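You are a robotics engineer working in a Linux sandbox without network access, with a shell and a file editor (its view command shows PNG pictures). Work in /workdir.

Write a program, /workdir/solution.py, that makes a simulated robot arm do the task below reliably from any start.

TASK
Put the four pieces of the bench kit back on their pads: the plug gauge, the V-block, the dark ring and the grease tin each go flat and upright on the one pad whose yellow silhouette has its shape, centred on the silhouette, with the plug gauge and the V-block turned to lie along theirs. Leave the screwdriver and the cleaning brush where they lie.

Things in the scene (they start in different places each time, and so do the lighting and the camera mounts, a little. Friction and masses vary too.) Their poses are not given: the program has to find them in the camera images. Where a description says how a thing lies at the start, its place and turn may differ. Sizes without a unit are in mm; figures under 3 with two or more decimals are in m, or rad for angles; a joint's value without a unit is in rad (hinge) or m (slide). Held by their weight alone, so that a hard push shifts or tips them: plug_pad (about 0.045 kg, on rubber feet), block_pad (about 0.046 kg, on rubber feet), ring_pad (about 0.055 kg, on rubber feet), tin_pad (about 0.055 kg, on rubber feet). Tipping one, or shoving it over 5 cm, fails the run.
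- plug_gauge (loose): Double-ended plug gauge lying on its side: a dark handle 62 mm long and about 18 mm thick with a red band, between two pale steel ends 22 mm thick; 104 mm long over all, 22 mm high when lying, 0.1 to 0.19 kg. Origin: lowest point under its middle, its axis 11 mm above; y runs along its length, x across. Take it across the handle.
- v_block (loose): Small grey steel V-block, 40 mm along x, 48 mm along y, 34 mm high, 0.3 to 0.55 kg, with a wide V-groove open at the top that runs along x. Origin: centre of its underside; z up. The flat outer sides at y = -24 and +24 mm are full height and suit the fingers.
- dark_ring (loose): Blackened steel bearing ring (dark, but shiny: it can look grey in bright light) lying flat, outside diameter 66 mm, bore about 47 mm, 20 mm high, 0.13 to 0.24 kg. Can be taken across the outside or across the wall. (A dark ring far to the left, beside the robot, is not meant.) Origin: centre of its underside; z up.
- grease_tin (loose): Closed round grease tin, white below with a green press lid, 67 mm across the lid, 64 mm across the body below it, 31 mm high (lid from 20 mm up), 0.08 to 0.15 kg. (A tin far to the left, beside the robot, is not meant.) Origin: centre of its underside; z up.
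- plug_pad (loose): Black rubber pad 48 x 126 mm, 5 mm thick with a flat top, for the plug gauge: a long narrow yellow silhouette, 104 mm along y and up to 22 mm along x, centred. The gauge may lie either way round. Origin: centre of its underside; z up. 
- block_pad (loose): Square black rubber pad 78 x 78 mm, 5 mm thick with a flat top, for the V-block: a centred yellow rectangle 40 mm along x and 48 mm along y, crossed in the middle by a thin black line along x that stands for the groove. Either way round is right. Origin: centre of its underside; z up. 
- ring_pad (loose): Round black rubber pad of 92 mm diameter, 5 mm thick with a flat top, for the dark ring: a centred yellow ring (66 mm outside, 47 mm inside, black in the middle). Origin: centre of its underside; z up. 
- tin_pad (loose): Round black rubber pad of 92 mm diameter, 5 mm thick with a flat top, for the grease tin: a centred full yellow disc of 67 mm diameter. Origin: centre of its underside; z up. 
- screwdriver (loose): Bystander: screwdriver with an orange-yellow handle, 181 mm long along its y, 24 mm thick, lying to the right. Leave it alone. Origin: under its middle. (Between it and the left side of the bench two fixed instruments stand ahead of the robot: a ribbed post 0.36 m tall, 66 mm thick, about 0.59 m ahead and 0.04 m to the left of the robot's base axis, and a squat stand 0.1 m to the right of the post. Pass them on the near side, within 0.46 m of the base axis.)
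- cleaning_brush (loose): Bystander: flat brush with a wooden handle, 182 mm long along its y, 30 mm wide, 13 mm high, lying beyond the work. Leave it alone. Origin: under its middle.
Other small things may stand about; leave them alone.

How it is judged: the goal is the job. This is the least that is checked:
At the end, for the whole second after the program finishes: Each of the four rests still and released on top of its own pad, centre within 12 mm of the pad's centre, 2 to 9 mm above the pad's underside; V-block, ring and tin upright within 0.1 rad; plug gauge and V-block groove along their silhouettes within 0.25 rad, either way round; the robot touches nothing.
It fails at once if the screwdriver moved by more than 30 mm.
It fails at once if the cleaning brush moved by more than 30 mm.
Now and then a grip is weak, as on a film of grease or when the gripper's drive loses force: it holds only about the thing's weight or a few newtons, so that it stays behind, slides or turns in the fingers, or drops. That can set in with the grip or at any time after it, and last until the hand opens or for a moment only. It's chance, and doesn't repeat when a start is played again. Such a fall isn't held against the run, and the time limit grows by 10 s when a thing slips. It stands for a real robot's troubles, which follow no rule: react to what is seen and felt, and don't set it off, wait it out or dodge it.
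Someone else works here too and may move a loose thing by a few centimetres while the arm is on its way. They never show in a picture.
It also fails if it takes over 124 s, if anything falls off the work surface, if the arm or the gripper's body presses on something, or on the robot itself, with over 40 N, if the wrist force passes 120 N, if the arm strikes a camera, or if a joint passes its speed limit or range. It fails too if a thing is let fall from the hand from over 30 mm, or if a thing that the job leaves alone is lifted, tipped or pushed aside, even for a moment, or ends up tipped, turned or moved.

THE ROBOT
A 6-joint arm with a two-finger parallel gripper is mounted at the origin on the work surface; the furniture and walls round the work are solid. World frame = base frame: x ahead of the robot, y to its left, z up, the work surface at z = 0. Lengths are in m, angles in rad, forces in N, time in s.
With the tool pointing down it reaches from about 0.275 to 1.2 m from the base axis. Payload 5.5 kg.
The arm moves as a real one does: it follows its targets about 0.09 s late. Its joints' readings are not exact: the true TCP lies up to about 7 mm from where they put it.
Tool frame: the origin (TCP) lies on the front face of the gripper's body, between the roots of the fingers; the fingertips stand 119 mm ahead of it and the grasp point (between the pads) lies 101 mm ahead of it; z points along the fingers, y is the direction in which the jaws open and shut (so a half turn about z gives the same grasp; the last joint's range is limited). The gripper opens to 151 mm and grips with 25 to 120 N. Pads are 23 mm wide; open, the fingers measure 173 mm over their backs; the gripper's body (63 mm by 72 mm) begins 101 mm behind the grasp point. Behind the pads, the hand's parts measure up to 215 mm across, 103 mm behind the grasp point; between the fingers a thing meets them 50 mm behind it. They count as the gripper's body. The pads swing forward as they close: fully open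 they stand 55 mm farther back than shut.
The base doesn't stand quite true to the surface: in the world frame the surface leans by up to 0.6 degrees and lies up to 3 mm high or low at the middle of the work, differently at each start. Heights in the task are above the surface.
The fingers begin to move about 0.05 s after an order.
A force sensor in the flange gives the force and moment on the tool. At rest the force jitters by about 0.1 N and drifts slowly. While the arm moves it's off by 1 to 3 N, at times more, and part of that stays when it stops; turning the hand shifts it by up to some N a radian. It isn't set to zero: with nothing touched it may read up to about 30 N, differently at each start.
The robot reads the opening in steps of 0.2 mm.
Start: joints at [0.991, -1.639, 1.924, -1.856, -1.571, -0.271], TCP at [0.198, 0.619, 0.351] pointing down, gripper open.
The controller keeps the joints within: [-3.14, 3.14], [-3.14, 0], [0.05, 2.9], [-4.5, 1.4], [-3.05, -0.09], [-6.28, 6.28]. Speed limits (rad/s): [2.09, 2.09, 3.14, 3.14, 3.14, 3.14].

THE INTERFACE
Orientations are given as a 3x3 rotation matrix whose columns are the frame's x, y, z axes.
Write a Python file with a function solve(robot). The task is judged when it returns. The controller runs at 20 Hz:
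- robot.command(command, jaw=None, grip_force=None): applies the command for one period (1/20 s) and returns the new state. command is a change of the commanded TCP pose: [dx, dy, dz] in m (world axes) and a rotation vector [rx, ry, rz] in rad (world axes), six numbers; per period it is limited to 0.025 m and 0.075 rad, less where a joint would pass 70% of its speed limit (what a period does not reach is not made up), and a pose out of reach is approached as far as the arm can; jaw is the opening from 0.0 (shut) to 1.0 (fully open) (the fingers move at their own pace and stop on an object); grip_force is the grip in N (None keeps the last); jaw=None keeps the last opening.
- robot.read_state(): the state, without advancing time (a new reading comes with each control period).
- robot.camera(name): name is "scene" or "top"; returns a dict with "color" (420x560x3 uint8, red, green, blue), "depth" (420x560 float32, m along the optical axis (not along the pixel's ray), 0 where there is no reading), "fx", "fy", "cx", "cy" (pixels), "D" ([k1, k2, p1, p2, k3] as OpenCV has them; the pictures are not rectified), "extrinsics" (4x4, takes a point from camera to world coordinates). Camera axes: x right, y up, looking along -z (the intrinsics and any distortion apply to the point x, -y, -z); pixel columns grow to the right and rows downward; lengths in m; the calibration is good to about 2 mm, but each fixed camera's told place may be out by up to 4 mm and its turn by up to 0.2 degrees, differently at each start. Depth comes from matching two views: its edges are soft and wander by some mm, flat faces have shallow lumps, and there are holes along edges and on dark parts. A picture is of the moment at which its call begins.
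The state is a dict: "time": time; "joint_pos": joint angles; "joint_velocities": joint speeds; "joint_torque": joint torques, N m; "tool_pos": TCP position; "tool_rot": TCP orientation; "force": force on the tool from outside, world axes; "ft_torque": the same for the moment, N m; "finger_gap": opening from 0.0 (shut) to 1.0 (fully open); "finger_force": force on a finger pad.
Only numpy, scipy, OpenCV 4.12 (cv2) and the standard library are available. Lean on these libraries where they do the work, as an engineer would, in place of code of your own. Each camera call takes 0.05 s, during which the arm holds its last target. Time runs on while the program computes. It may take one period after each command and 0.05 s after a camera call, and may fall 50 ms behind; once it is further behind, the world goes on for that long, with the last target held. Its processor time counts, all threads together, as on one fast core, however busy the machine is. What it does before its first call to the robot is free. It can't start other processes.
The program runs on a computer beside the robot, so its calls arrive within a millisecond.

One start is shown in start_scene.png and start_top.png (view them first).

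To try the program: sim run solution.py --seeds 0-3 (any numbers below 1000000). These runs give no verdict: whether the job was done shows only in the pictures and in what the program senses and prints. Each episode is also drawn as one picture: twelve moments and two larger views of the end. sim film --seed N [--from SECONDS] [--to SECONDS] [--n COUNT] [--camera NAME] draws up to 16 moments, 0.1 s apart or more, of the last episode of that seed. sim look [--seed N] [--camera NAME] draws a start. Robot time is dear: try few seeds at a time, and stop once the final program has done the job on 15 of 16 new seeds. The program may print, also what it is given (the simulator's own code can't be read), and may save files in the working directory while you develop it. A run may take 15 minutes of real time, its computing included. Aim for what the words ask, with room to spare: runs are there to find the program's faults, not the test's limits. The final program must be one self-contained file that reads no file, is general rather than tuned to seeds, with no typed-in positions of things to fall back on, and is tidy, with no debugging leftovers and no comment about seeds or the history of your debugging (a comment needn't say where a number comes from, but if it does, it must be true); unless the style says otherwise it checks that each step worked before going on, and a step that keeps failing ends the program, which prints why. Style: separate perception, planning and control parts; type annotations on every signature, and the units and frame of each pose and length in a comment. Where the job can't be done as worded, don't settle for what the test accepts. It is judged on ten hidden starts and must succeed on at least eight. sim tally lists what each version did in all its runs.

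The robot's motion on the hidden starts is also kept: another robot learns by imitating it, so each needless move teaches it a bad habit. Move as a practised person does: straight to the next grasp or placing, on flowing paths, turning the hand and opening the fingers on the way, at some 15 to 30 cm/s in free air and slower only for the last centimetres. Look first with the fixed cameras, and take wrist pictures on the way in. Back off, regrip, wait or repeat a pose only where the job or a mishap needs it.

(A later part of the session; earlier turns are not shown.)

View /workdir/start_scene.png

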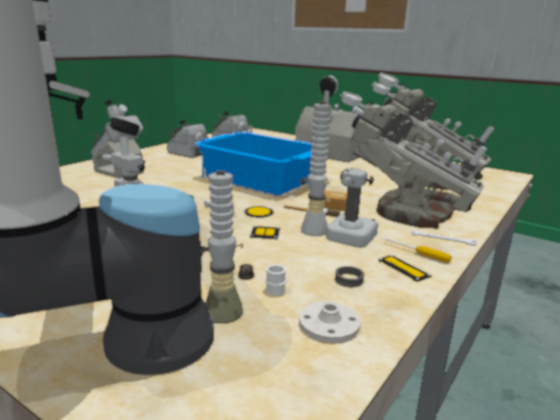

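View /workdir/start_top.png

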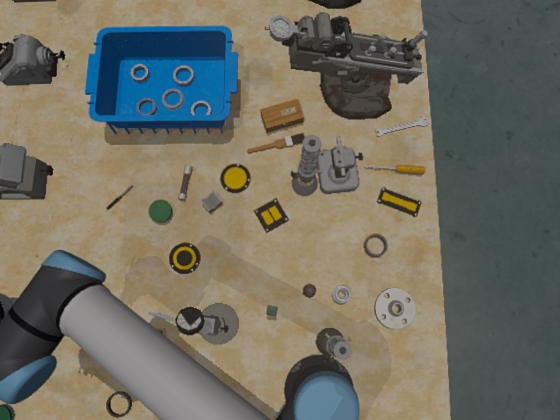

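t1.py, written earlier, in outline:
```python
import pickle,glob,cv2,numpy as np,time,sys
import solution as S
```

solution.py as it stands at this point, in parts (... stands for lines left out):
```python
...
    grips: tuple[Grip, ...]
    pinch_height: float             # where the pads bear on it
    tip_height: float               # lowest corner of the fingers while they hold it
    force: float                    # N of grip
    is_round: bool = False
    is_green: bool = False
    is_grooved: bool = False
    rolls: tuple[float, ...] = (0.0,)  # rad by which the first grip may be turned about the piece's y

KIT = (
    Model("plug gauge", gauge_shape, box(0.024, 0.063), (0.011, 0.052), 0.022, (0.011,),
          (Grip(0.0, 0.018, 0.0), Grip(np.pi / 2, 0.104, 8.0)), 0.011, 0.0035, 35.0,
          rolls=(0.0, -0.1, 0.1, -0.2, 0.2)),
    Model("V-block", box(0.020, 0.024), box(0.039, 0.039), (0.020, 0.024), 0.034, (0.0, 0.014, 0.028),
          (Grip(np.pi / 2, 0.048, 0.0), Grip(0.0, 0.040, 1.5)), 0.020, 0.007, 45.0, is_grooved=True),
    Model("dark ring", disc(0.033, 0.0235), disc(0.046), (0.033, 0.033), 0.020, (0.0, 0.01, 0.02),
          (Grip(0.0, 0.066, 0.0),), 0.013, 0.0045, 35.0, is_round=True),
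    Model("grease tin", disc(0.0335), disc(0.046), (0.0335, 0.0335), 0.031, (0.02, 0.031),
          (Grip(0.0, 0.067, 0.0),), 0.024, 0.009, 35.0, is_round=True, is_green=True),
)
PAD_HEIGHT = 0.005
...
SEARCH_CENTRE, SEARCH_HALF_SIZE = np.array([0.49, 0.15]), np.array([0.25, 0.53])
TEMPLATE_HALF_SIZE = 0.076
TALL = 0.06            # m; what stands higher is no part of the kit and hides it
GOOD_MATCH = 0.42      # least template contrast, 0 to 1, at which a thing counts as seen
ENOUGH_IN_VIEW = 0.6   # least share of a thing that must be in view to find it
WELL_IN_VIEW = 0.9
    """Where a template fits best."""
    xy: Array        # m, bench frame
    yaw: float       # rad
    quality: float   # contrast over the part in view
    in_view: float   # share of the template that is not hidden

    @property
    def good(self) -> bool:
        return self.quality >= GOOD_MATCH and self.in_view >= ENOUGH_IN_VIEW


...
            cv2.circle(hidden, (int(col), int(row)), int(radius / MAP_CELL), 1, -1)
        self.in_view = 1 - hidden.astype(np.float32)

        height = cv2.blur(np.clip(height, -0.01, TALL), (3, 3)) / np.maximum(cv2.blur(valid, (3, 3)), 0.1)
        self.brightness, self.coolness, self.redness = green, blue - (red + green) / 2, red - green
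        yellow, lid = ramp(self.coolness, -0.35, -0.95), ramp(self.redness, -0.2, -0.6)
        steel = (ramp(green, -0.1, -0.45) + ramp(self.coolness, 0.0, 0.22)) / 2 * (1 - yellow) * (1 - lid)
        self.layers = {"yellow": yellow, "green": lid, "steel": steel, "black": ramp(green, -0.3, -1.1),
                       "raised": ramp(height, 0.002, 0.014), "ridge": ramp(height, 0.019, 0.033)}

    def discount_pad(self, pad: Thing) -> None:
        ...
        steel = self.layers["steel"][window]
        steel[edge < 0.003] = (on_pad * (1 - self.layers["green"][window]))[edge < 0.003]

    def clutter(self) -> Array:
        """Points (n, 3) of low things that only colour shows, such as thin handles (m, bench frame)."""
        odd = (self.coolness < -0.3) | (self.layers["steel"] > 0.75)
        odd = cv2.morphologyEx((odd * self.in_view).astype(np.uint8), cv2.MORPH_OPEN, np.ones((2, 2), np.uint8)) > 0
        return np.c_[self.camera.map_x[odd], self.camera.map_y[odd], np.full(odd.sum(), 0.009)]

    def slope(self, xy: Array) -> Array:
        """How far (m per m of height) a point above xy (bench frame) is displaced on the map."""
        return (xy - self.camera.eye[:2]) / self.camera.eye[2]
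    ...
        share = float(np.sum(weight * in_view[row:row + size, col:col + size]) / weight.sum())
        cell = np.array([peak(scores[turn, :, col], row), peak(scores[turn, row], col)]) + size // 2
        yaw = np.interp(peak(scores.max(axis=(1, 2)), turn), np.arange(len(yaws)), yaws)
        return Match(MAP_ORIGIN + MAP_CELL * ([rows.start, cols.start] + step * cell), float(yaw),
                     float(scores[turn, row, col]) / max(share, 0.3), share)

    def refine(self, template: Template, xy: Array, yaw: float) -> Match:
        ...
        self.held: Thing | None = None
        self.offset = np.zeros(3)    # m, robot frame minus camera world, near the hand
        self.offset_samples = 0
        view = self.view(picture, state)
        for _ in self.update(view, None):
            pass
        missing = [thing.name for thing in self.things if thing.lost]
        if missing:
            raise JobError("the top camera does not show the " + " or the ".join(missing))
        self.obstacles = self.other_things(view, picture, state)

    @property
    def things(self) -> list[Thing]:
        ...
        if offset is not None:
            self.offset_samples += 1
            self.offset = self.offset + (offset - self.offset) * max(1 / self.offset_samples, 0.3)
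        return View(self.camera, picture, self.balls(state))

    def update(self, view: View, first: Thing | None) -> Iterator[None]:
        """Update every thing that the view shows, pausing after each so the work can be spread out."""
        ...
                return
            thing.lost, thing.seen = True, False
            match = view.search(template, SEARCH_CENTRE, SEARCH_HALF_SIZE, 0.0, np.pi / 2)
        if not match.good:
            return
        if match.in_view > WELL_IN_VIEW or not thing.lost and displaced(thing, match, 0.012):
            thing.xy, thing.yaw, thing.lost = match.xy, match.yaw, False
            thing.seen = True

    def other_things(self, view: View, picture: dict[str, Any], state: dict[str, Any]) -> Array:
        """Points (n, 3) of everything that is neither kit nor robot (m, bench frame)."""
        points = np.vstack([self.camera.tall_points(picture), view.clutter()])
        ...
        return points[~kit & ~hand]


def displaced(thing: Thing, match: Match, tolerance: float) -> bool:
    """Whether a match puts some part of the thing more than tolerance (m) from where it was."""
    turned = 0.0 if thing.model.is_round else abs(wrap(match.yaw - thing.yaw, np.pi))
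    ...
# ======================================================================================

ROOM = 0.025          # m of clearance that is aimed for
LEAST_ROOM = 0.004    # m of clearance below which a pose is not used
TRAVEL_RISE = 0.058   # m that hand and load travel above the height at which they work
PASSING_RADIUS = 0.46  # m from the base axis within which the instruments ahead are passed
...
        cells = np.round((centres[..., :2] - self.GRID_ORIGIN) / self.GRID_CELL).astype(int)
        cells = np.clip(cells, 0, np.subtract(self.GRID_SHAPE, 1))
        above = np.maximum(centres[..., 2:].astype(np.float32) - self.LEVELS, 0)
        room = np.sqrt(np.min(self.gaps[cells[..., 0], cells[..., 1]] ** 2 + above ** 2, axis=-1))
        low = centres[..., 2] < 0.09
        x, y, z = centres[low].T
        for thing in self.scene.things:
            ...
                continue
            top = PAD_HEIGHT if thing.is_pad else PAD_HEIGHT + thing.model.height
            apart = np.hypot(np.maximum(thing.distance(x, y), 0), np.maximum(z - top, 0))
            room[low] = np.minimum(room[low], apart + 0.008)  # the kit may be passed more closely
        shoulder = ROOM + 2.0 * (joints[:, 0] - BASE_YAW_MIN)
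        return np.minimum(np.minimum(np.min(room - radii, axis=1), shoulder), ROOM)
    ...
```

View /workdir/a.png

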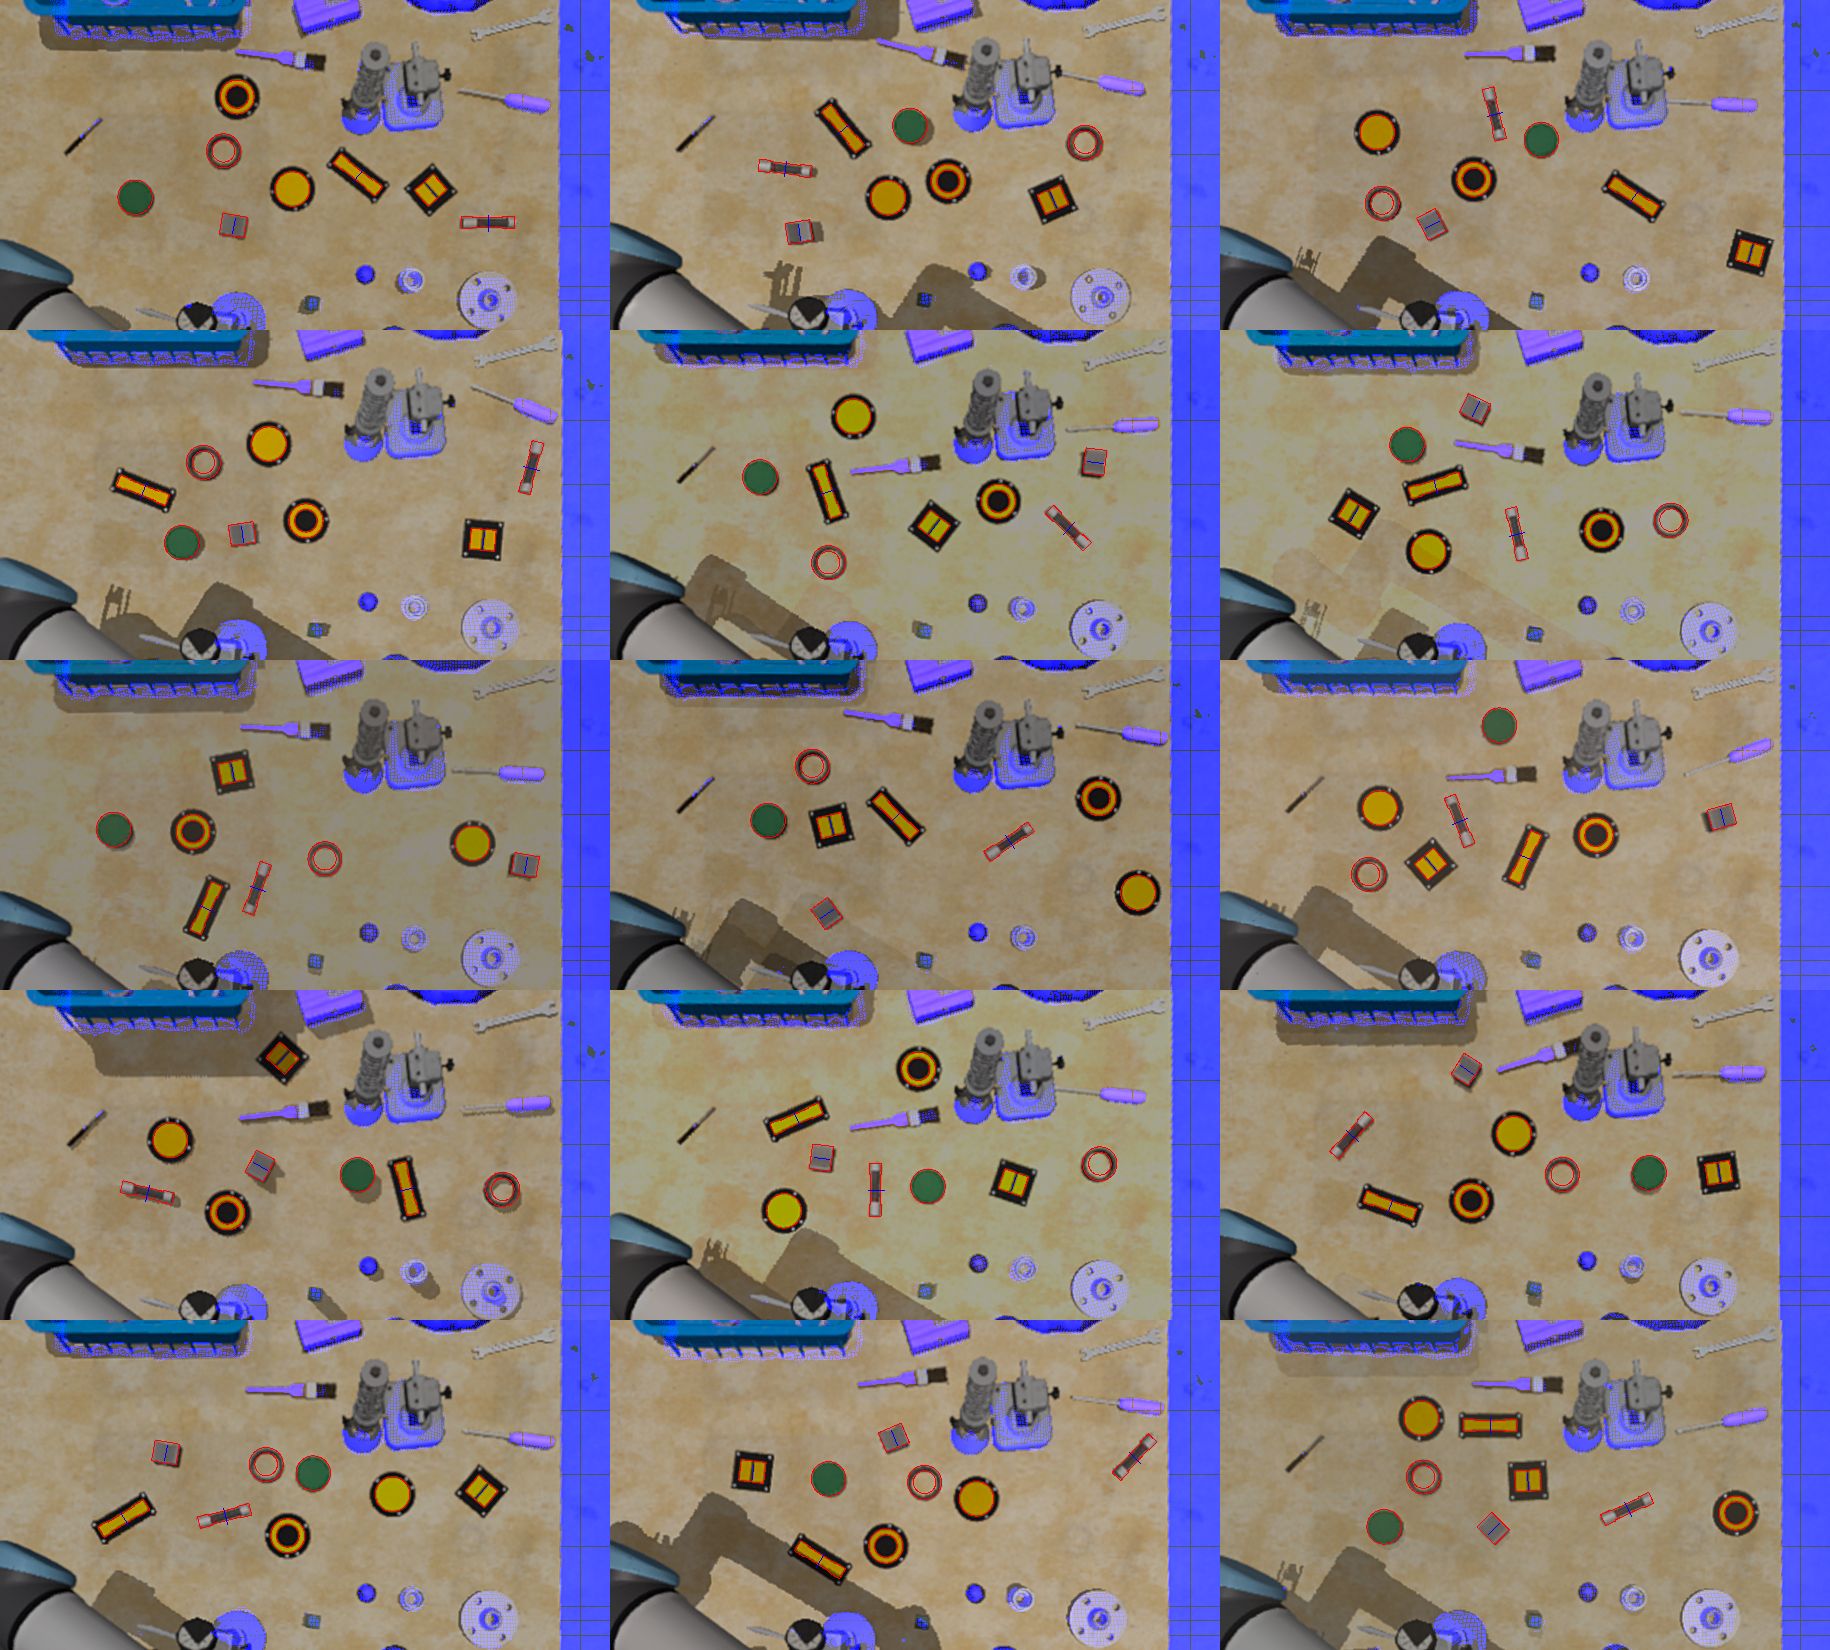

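```bash
cd /workdir; cat > p1.py <<'E'
s=open('solution.py').read()
def rep(a,b):
    global s
    assert s.count(a)==1,(s.count(a),a);s=s.replace(a,b)
rep("""    force: float                    # N of grip
""","""    force: float                    # N of grip
    least_match: float              # template contrast, 0 to 1, at which it counts as seen
""")
rep("0.0035, 35.0,\n","0.0035, 35.0, 0.44,\n")
rep("45.0, is_g","45.0, 0.52, is_g")
rep("0.0045, 35.0,","0.0045, 35.0, 0.36,")
rep("0.009, 35.0,","0.009, 35.0, 0.48,")
rep("GOOD_MATCH = 0.42      # least template contrast, 0 to 1, at which a thing counts as seen","LEAST_PAD_MATCH = 0.45  # template contrast, 0 to 1, at which a pad counts as seen")
rep("    quality: float   # contrast over the part in view","    quality: float   # contrast over the part in view, as a multiple of the least that counts")
rep("self.quality >= GOOD_MATCH","self.quality >= 1")
rep("""        return Match(MAP_ORIGIN + MAP_CELL * ([rows.start, cols.start] + step * cell), float(yaw),
                     float(scores[turn, row, col]) / max(share, 0.3), share)""","""        least = LEAST_PAD_MATCH if template.is_pad else template.model.least_match
        return Match(MAP_ORIGIN + MAP_CELL * ([rows.start, cols.start] + step * cell), float(yaw),
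                     float(scores[turn, row, col]) / max(share, 0.3) / least, share)""")
a=s.index("    def clutter(");b=s.index("    def slope(")
s=s[:a]+'''    def clutter(self, clear_of_kit: Array) -> Array:
        """The map's cells that show other things, among those marked clear_of_kit."""
        odd = (self.coolness < -0.3) | (self.layers["steel"] > 0.75) | (self.height > 0.011)
        odd &= clear_of_kit & (self.in_view > 0) & (self.height > -0.008)
        odd = cv2.morphologyEx(odd.astype(np.uint8), cv2.MORPH_OPEN, np.ones((2, 2), np.uint8))
        # The screwdriver's shaft hardly shows: mark the line of its yellow handle instead.
        yellow = (self.layers["yellow"] > 0.9) & (self.height > 0.006) & (odd > 0)
        count, labels, stats, _ = cv2.connectedComponentsWithStats(yellow.astype(np.uint8))
        for label in range(1, count):
            if 250 < stats[label, cv2.CC_STAT_AREA] < 650:
                line = cv2.fitLine(np.argwhere(labels == label)[:, ::-1].astype(np.float32), cv2.DIST_L2, 0, 0.01, 0.01)
                ends = line[2:, 0] + np.outer([-1, 1], line[:2, 0]) * 0.14 / MAP_CELL
                cv2.line(odd, *map(tuple, ends.astype(int).tolist()), 1, 3)
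        return (odd > 0) & clear_of_kit

    def erase(self, cells: Array) -> None:
        """Take no evidence of pieces from these cells of the map."""
        for name in ("steel", "green", "raised"):
            self.layers[name][cells] = 0

'''+s[b:]
rep("        height = cv2.blur(np.clip(height, -0.01, TALL), (3, 3)) / np.maximum(cv2.blur(valid, (3, 3)), 0.1)\n        self.brightness, self.coolness, self.redness = green, blue - (red + green) / 2, red - green\n",
"        self.height = cv2.blur(np.clip(height, -0.01, TALL), (3, 3)) / np.maximum(cv2.blur(valid, (3, 3)), 0.1)\n        self.brightness, self.coolness = green, blue - (red + green) / 2\n")
rep("ramp(self.redness,","ramp(red - green,")
rep('ramp(height, 0.002, 0.014), "ridge": ramp(height,','ramp(self.height, 0.002, 0.014), "ridge": ramp(self.height,')
rep("""        view = self.view(picture, state)
        for""","""        self.clutter = np.zeros((MAP_ROWS, MAP_COLS), bool)  # the map's cells that show other things
        view = self.view(picture, state)
        for""")
rep("""        self.obstacles = self.other_things(view, picture, state)
""","""        self.clutter = view.clutter(self.clear_of_kit(self.camera.map_x, self.camera.map_y, 0.018))
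        self.obstacles = self.other_things(picture, state)
""")
rep("""        return View(self.camera, picture, self.balls(state))
""","""        view = View(self.camera, picture, self.balls(state))
        view.erase(self.clutter)
        return view
""")
a=s.index("    def other_things(");b=s.index("def displaced(")
s=s[:a]+'''    def clear_of_kit(self, x: Array, y: Array, margin: float) -> Array:
        """Which points (m, bench frame) lie more than margin (m) outside every piece and pad."""
        return np.min([thing.distance(x, y) for thing in self.things], axis=0) > margin

    def other_things(self, picture: dict[str, Any], state: dict[str, Any]) -> Array:
        """Points (n, 3) of everything that is neither kit nor robot (m, bench frame)."""
        points = self.camera.tall_points(picture)
        points = points[(points[:, 2] < 0.45) & (np.linalg.norm(points - state["tool_pos"], axis=1) > 0.16)]
        points = points[(points[:, 2] > TALL) | self.clear_of_kit(points[:, 0], points[:, 1], 0.016)]
        x, y = self.camera.map_x[self.clutter], self.camera.map_y[self.clutter]
        return np.vstack([points, np.c_[x, y, np.full(len(x), 0.01)]])


'''+s[b:]
rep("""        if not match.good:
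            return
""","""        others = [other for other in self.things
                  if other is not thing and other.is_pad == thing.is_pad and other.seen]
        if not match.good or any(np.linalg.norm(other.xy - match.xy) < 0.02 for other in others):
            return
""")
rep("""        room = np.sqrt(np.min(self.gaps[cells[..., 0], cells[..., 1]] ** 2 + above ** 2, axis=-1))
""","""        room = np.sqrt(self.gaps[cells[..., 0], cells[..., 1]] ** 2 + above ** 2)
        room = np.minimum(room[..., 0] + LEEWAY, room[..., 1:].min(axis=-1))
""")
rep("apart + 0.008)  # the kit may be passed more closely","apart + LEEWAY)")
rep("LEAST_ROOM = 0.004 ","LEEWAY = 0.008        # m by which the kit and flat things may be passed more closely\nLEAST_ROOM = 0.004 ")
open('solution.py','w').write(s)
E
python3 p1.py; cat > t2.py <<'E'
from t1 import *
ims=[]
for k,f in enumerate(sorted(glob.glob('cap/*.pkl'))):
    d=pickle.load(open(f,'rb'));sc=S.Scene(d['top'][0],d['s']);pl=S.Planner(sc)
    hand=np.array([.198,.619,.232,-.309,0,0,.151]);todo=list(sc.pieces);T=0
    im=draw(sc,d['top'][0]);im[sc.clutter,0]=255
    while todo:
        p=pl.next_piece(todo,hand);todo=[x for x in todo if x is not p];t=time.process_time()
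        near=lambda h:tuple(x for x in sc.things if x.distance(*h[:2])<.025)
        try:
            g,h=pl.grasp(p,hand);t1=time.process_time();P=pl.path(hand,g,(p,*near(hand)));tr=S.schedule(P,.012,.035);t2=time.process_time()
            c0=pl.clearance(P,(p,*near(hand))).min()
            sc.held=p;g2=g.copy();g2[6]=h.grip.width;q=pl.placing(h,g2);q2=q.copy();q2[6]=g2[6];P2=pl.path(g2,q2,(sc.pad_of(p),*near(g2)),h);tr2=S.schedule(P2,.002,.02);t3=time.process_time()
            c1=pl.clearance(P2,(sc.pad_of(p),),h).min()
        except S.JobError as e:print(k,p.name,e);sc.held=None;continue
        print(k,p.name[:4],g.round(2),q[:6].round(2),'w%.3f c %.3f %.3f T %.1f %.1f cpu %.2f %.2f %.2f q1 %.2f'%(h.grip.width,c0,c1,tr.times[-1],tr2.times[-1],t1-t,t2-t1,t3-t2,S.pose_balls(np.vstack([P,P2]))[2][:,0].min()))
        for X,c in((P,(0,255,0)),(P2,(255,255,255))):cv2.polylines(im,[((X[:,:2]-S.MAP_ORIGIN)/.002)[:,::-1].astype(np.int32)],False,c)
        sc.held=None;p.xy=sc.pad_of(p).xy;p.yaw=sc.pad_of(p).yaw;hand=q
    ims.append(im[::-1,::-1])
cv2.imwrite('a.png',np.vstack([np.hstack(ims[i:i+3]) for i in range(0,15,3)]))
E
python3 t2.py
```

View /workdir/a.png

```text
0 grea [ 0.42  0.48  0.   -0.26  0.    0.    0.12] [ 0.44  0.17  0.01 -0.26  0.    0.  ] w0.067 c 0.025 0.025 T 1.9 2.0 cpu 0.01 0.00 0.01 q1 -0.00
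0 V-bl [ 0.37  0.29  0.   -1.74 -0.   -0.    0.1 ] [ 0.44 -0.1   0.01 -0.86 -0.    0.  ] w0.048 c 0.025 0.025 T 2.5 2.3 cpu 0.01 0.00 0.01 q1 -0.63
0 plug [ 0.37 -0.22  0.01  0.01 -0.3  -0.    0.07] [ 0.47  0.04  0.01 -0.67 -0.3   0.  ] w0.018 c 0.025 0.025 T 1.9 1.9 cpu 0.02 0.00 0.01 q1 -0.73
0 dark [ 0.51  0.31 -0.   -0.79 -0.   -0.    0.12] [ 0.62  0.28  0.   -0.79 -0.    0.  ] w0.066 c 0.025 0.025 T 2.0 1.4 cpu 0.00 0.01 0.01 q1 -0.07
1 V-bl [ 0.35  0.38  0.   -1.41 -0.   -0.    0.1 ] [ 0.42 -0.13  0.01 -1.16 -0.    0.  ] w0.048 c 0.025 0.025 T 2.0 2.7 cpu 0.01 0.00 0.01 q1 -0.70
1 dark [ 0.53 -0.19 -0.   -1.05 -0.   -0.    0.12] [ 0.46  0.08  0.   -1.05 -0.    0.  ] w0.066 c 0.025 0.025 T 1.5 2.0 cpu 0.00 0.00 0.01 q1 -0.70
1 grea [ 0.56  0.16  0.   -0.79  0.    0.    0.12] [ 0.42  0.2   0.01 -0.79  0.    0.  ] w0.067 c 0.025 0.025 T 1.9 1.5 cpu 0.00 0.01 0.01 q1 -0.21
1 plug [ 0.48  0.41  0.   -0.13  0.    0.    0.07] [ 0.56  0.29  0.01 -0.88  0.    0.  ] w0.018 c 0.025 0.025 T 1.8 1.7 cpu 0.01 0.00 0.01 q1 0.06
2 dark [ 0.41  0.43 -0.   -0.26  0.    0.    0.12] [ 0.46  0.25  0.   -0.26  0.    0.  ] w0.066 c 0.025 0.025 T 2.0 1.6 cpu 0.01 0.00 0.01 q1 0.16
2 plug [ 0.59  0.21  0.   -1.33 -0.   -0.    0.07] [ 0.43 -0.07  0.01 -0.58 -0.    0.  ] w0.018 c 0.025 0.022 T 2.1 2.1 cpu 0.01 0.00 0.01 q1 -0.57
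2 grea [0.53 0.12 0.   0.   0.   0.   0.12] [0.55 0.44 0.01 0.   0.   0.  ] w0.067 c 0.020 0.020 T 2.3 2.1 cpu 0.01 0.03 0.01 q1 -0.57
2 V-bl [ 0.36  0.33  0.01 -1.09 -0.5  -0.    0.09] [ 0.31 -0.3   0.02 -0.28 -0.5   0.  ] w0.040 c 0.025 0.025 T 2.3 3.2 cpu 0.01 0.00 0.01 q1 -0.79
3 grea [ 0.39  0.39  0.   -0.26  0.    0.    0.12] [ 0.59  0.22  0.01 -0.26  0.    0.  ] w0.067 c 0.025 0.025 T 2.1 1.9 cpu 0.01 0.00 0.01 q1 0.08
3 dark [ 0.55  0.35 -0.   -0.26  0.    0.    0.12] [ 0.44  0.15  0.   -0.26  0.    0.  ] w0.066 c 0.025 0.025 T 1.6 1.8 cpu 0.00 0.00 0.01 q1 -0.06
3 V-bl [ 0.4   0.27  0.01 -1.42 -0.2  -0.    0.1 ] [ 0.4  -0.21  0.01 -1.66 -0.2   0.  ] w0.048 c 0.025 0.025 T 2.2 2.6 cpu 0.01 0.00 0.01 q1 -0.76
3 plug [ 0.54 -0.3   0.   -1.83 -0.   -0.    0.07] [ 0.5   0.47  0.01 -0.38 -0.    0.  ] w0.018 c 0.023 0.025 T 1.7 3.8 cpu 0.01 0.00 0.02 q1 -0.79
4 dark [ 0.35  0.32 -0.   -0.52 -0.   -0.    0.12] [ 0.48 -0.02  0.   -0.52 -0.    0.  ] w0.066 c 0.021 0.021 T 2.2 2.2 cpu 0.01 0.00 0.01 q1 -0.41
4 V-bl [ 0.55 -0.2   0.   -0.12  0.    0.    0.1 ] [0.43 0.11 0.01 0.92 0.   0.  ] w0.048 c 0.022 0.025 T 1.8 2.2 cpu 0.01 0.01 0.01 q1 -0.66
4 plug [ 0.42 -0.16  0.   -0.78 -0.   -0.    0.07] [ 0.49  0.32  0.01 -1.23 -0.    0.  ] w0.018 c 0.025 0.025 T 2.8 2.7 cpu 0.01 0.00 0.01 q1 -0.75
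4 grea [ 0.52  0.45  0.   -1.31 -0.   -0.    0.12] [ 0.64  0.27  0.01 -1.31 -0.    0.  ] w0.067 c 0.025 0.025 T 1.6 1.7 cpu 0.00 0.00 0.01 q1 0.15
5 grea [ 0.58  0.38  0.   -0.26  0.    0.    0.12] [ 0.38  0.34  0.01 -0.26  0.    0.  ] w0.067 c 0.025 0.025 T 2.6 1.7 cpu 0.01 0.00 0.01 q1 0.32
5 dark [ 0.44 -0.14 -0.   -0.26  0.    0.    0.12] [ 0.42 -0.    0.   -0.26  0.    0.  ] w0.066 c 0.025 0.025 T 2.8 1.5 cpu 0.00 0.00 0.01 q1 -0.70
5 plug [ 0.41  0.17  0.   -1.35 -0.   -0.    0.07] [ 0.51  0.33  0.01 -2.84 -0.    0.  ] w0.018 c 0.025 0.025 T 2.1 2.4 cpu 0.01 0.00 0.01 q1 -0.44
5 V-bl [ 0.66  0.25  0.   -2.01  0.1   0.    0.1 ] [ 0.45  0.49  0.01 -2.12  0.1   0.  ] w0.048 c 0.025 0.025 T 1.9 2.1 cpu 0.01 0.00 0.01 q1 0.14
6 grea [ 0.48  0.52  0.   -0.26  0.    0.    0.12] [ 0.45 -0.19  0.01 -0.26  0.    0.  ] w0.067 c 0.025 0.025 T 2.0 3.5 cpu 0.00 0.00 0.01 q1 -0.75
6 V-bl [ 0.4  -0.29  0.01 -0.17 -0.3  -0.    0.09] [ 0.59  0.29  0.01  0.2  -0.3   0.  ] w0.040 c 0.025 0.025 T 1.6 3.1 cpu 0.02 0.00 0.01 q1 -0.77
6 dark [ 0.42  0.11 -0.    0.26 -0.   -0.    0.12] [ 0.47  0.37  0.    0.26 -0.    0.  ] w0.066 c 0.025 0.025 T 1.9 1.9 cpu 0.00 0.00 0.01 q1 -0.16
6 plug [0.36 0.24 0.   1.23 0.   0.   0.07] [0.32 0.35 0.01 1.15 0.   0.  ] w0.018 c 0.020 0.025 T 2.0 1.4 cpu 0.01 0.00 0.01 q1 0.18
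7 V-bl [ 0.31  0.32  0.    0.63 -0.   -0.    0.1 ] [ 0.49  0.32  0.01  1.81 -0.    0.  ] w0.048 c 0.020 0.025 T 2.3 2.1 cpu 0.01 0.01 0.01 q1 0.27
7 dark [ 0.6   0.35 -0.    1.31  0.    0.    0.12] [ 0.54 -0.22  0.    1.31  0.    0.  ] w0.066 c 0.025 0.025 T 1.6 3.2 cpu 0.00 0.00 0.04 q1 -0.69
7 plug [ 0.45 -0.04  0.    0.59  0.    0.    0.07] [ 0.51  0.19  0.01 -0.8   0.    0.  ] w0.018 c 0.025 0.025 T 1.8 2.3 cpu 0.01 0.00 0.01 q1 -0.69
7 grea [ 0.49  0.43  0.01 -0.79 -0.4  -0.    0.12] [ 0.35 -0.3   0.01 -0.79 -0.4   0.  ] w0.067 c 0.025 0.025 T 1.9 3.6 cpu 0.01 0.00 0.01 q1 -0.75
8 dark [ 0.39  0.46 -0.   -0.26  0.    0.    0.12] [ 0.47  0.01  0.   -0.26  0.    0.  ] w0.066 c 0.025 0.025 T 1.9 2.6 cpu 0.01 0.00 0.01 q1 -0.37
8 V-bl [ 0.5  -0.24  0.    0.28  0.    0.    0.09] [0.41 0.34 0.01 0.71 0.   0.  ] w0.040 c 0.025 0.025 T 2.0 3.0 cpu 0.01 0.01 0.01 q1 -0.76
8 plug [ 0.5   0.28  0.   -1.19  0.    0.    0.07] [ 0.42  0.15  0.01 -2.    0.    0.  ] w0.018 c 0.025 0.025 T 2.9 1.7 cpu 0.01 0.00 0.01 q1 -0.06
8 grea [ 0.68  0.2   0.   -1.83  0.2   0.    0.12] [ 0.53  0.44  0.01 -1.83  0.2   0.  ] w0.067 c 0.025 0.025 T 2.0 2.0 cpu 0.01 0.00 0.01 q1 -0.06
9 plug [ 0.41  0.46  0.   -0.23  0.    0.    0.07] [ 0.42 -0.05  0.01 -1.32  0.    0.  ] w0.018 c 0.025 0.025 T 2.0 2.8 cpu 0.01 0.00 0.01 q1 -0.55
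9 dark [ 0.41 -0.24 -0.   -1.31 -0.2  -0.    0.12] [ 0.37  0.3   0.   -1.31 -0.2   0.  ] w0.066 c 0.025 0.025 T 1.7 2.9 cpu 0.01 0.00 0.01 q1 -0.75
9 V-bl [ 0.46  0.24  0.   -0.48  0.1   0.    0.1 ] [0.68 0.19 0.01 0.84 0.1  0.  ] w0.048 c 0.025 0.018 T 1.9 2.2 cpu 0.02 0.00 0.01 q1 -0.01
9 grea [0.44 0.05 0.   0.79 0.   0.   0.12] [0.52 0.42 0.01 0.79 0.   0.  ] w0.067 c 0.018 0.025 T 2.1 2.3 cpu 0.00 0.01 0.01 q1 -0.30
10 plug [ 0.42  0.23  0.   -1.58 -0.   -0.    0.07] [ 0.56  0.38  0.01 -2.73 -0.    0.  ] w0.018 c 0.024 0.025 T 2.6 2.1 cpu 0.01 0.00 0.01 q1 0.12
10 V-bl [ 0.48  0.33  0.   -3.27  0.    0.    0.1 ] [ 0.43 -0.05  0.01 -1.9   0.    0.  ] w0.048 c 0.025 0.025 T 1.6 2.5 cpu 0.01 0.00 0.01 q1 -0.52
10 dark ring found no free path for the hand
10 grea [ 0.42  0.12  0.   -1.83 -0.   -0.    0.12] [ 0.38  0.41  0.01 -1.83 -0.    0.  ] w0.067 c 0.025 0.025 T 1.7 2.0 cpu 0.00 0.00 0.01 q1 -0.52
11 plug [ 0.53  0.49  0.    0.84 -0.   -0.    0.07] [ 0.39  0.42  0.01 -0.34 -0.    0.  ] w0.018 c 0.025 0.025 T 2.2 2.1 cpu 0.01 0.00 0.01 q1 0.51
11 V-bl [ 0.65  0.26  0.   -0.56 -0.1  -0.    0.1 ] [ 0.45 -0.24  0.01 -1.42 -0.1   0.  ] w0.048 c 0.025 0.025 T 2.1 3.0 cpu 0.01 0.00 0.03 q1 -0.77
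11 grea [ 0.45 -0.09  0.   -1.31 -0.   -0.    0.12] [ 0.53  0.17  0.01 -1.31 -0.    0.  ] w0.067 c 0.025 0.025 T 1.6 2.0 cpu 0.00 0.00 0.01 q1 -0.77
11 dark [ 0.45  0.08 -0.   -1.31 -0.   -0.    0.12] [ 0.4   0.26  0.   -1.31 -0.    0.  ] w0.066 c 0.025 0.025 T 1.6 1.6 cpu 0.00 0.00 0.01 q1 -0.23
12 plug [0.43 0.31 0.   0.26 0.   0.   0.07] [0.42 0.51 0.01 0.54 0.   0.  ] w0.018 c 0.025 0.025 T 2.3 1.7 cpu 0.00 0.00 0.01 q1 0.29
12 V-bl [0.55 0.42 0.   1.4  0.   0.   0.1 ] [ 0.48 -0.2   0.01  0.87  0.    0.  ] w0.048 c 0.025 0.025 T 1.9 3.2 cpu 0.01 0.00 0.01 q1 -0.75
12 dark [ 0.53  0.23 -0.    0.52  0.    0.    0.12] [0.39 0.18 0.   0.52 0.   0.  ] w0.066 c 0.025 0.025 T 2.6 1.5 cpu 0.00 0.01 0.01 q1 -0.75
12 grea [0.51 0.13 0.   0.52 0.   0.   0.12] [ 0.47 -0.03  0.01  0.52  0.    0.  ] w0.067 c 0.025 0.022 T 1.6 1.5 cpu 0.00 0.00 0.01 q1 -0.43
13 grea [ 0.49  0.32  0.   -0.26  0.    0.    0.12] [ 0.46  0.03  0.01 -0.26  0.    0.  ] w0.067 c 0.025 0.025 T 2.5 2.0 cpu 0.01 0.00 0.01 q1 -0.33
13 plug [ 0.54 -0.29  0.    0.82  0.    0.    0.07] [ 0.34  0.34  0.01 -0.56  0.    0.  ] w0.018 c 0.025 0.025 T 2.3 3.3 cpu 0.01 0.01 0.01 q1 -0.77
13 dark [ 0.49  0.13 -0.    0.    0.    0.    0.12] [0.37 0.21 0.   0.   0.   0.  ] w0.066 c 0.025 0.025 T 2.0 1.5 cpu 0.00 0.00 0.01 q1 -0.09
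13 V-bl [ 0.58  0.19  0.   -1.16  0.    0.    0.1 ] [ 0.51  0.47  0.01 -1.69  0.    0.  ] w0.048 c 0.025 0.025 T 2.2 2.0 cpu 0.01 0.00 0.01 q1 0.03
14 grea [ 0.4   0.42  0.   -0.26  0.    0.    0.12] [ 0.62  0.36  0.01 -0.26  0.    0.  ] w0.067 c 0.025 0.025 T 2.0 1.8 cpu 0.01 0.00 0.01 q1 0.27
14 dark [ 0.5   0.35 -0.   -0.52 -0.2  -0.    0.12] [ 0.43 -0.27  0.   -0.52 -0.2   0.  ] w0.066 c 0.025 0.025 T 1.5 3.2 cpu 0.01 0.00 0.01 q1 -0.76
14 plug [ 0.44 -0.05  0.    0.44 -0.   -0.    0.07] [ 0.61  0.22  0.01 -0.   -0.    0.  ] w0.018 c 0.025 0.025 T 2.1 2.1 cpu 0.01 0.00 0.01 q1 -0.76
14 V-bl [ 0.4   0.21  0.    0.79 -0.   -0.    0.1 ] [ 0.5   0.14  0.01  1.63 -0.    0.  ] w0.048 c 0.025 0.025 T 1.9 1.7 cpu 0.01 0.00 0.01 q1 -0.06
15 plug [ 0.53  0.41  0.   -0.56 -0.   -0.    0.07] [ 0.41  0.44  0.01 -1.9  -0.    0.  ] w0.018 c 0.025 0.025 T 2.4 2.2 cpu 0.01 0.00 0.01 q1 0.39
15 V-bl [ 0.63  0.33  0.   -0.62  0.    0.    0.1 ] [ 0.43  0.22  0.01 -0.87  0.    0.  ] w0.048 c 0.025 0.025 T 2.3 1.7 cpu 0.01 0.00 0.01 q1 0.11
15 grea [ 0.44 -0.01  0.   -1.05  0.    0.    0.12] [ 0.48  0.1   0.01 -1.05  0.    0.  ] w0.067 c 0.025 0.025 T 1.9 1.4 cpu 0.00 0.00 0.01 q1 -0.44
15 dark [ 0.45 -0.31 -0.   -0.52 -0.2  -0.    0.12] [ 0.46 -0.13  0.   -0.52 -0.2   0.  ] w0.066 c 0.025 0.025 T 2.5 1.6 cpu 0.01 0.00 0.01 q1 -0.78
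```

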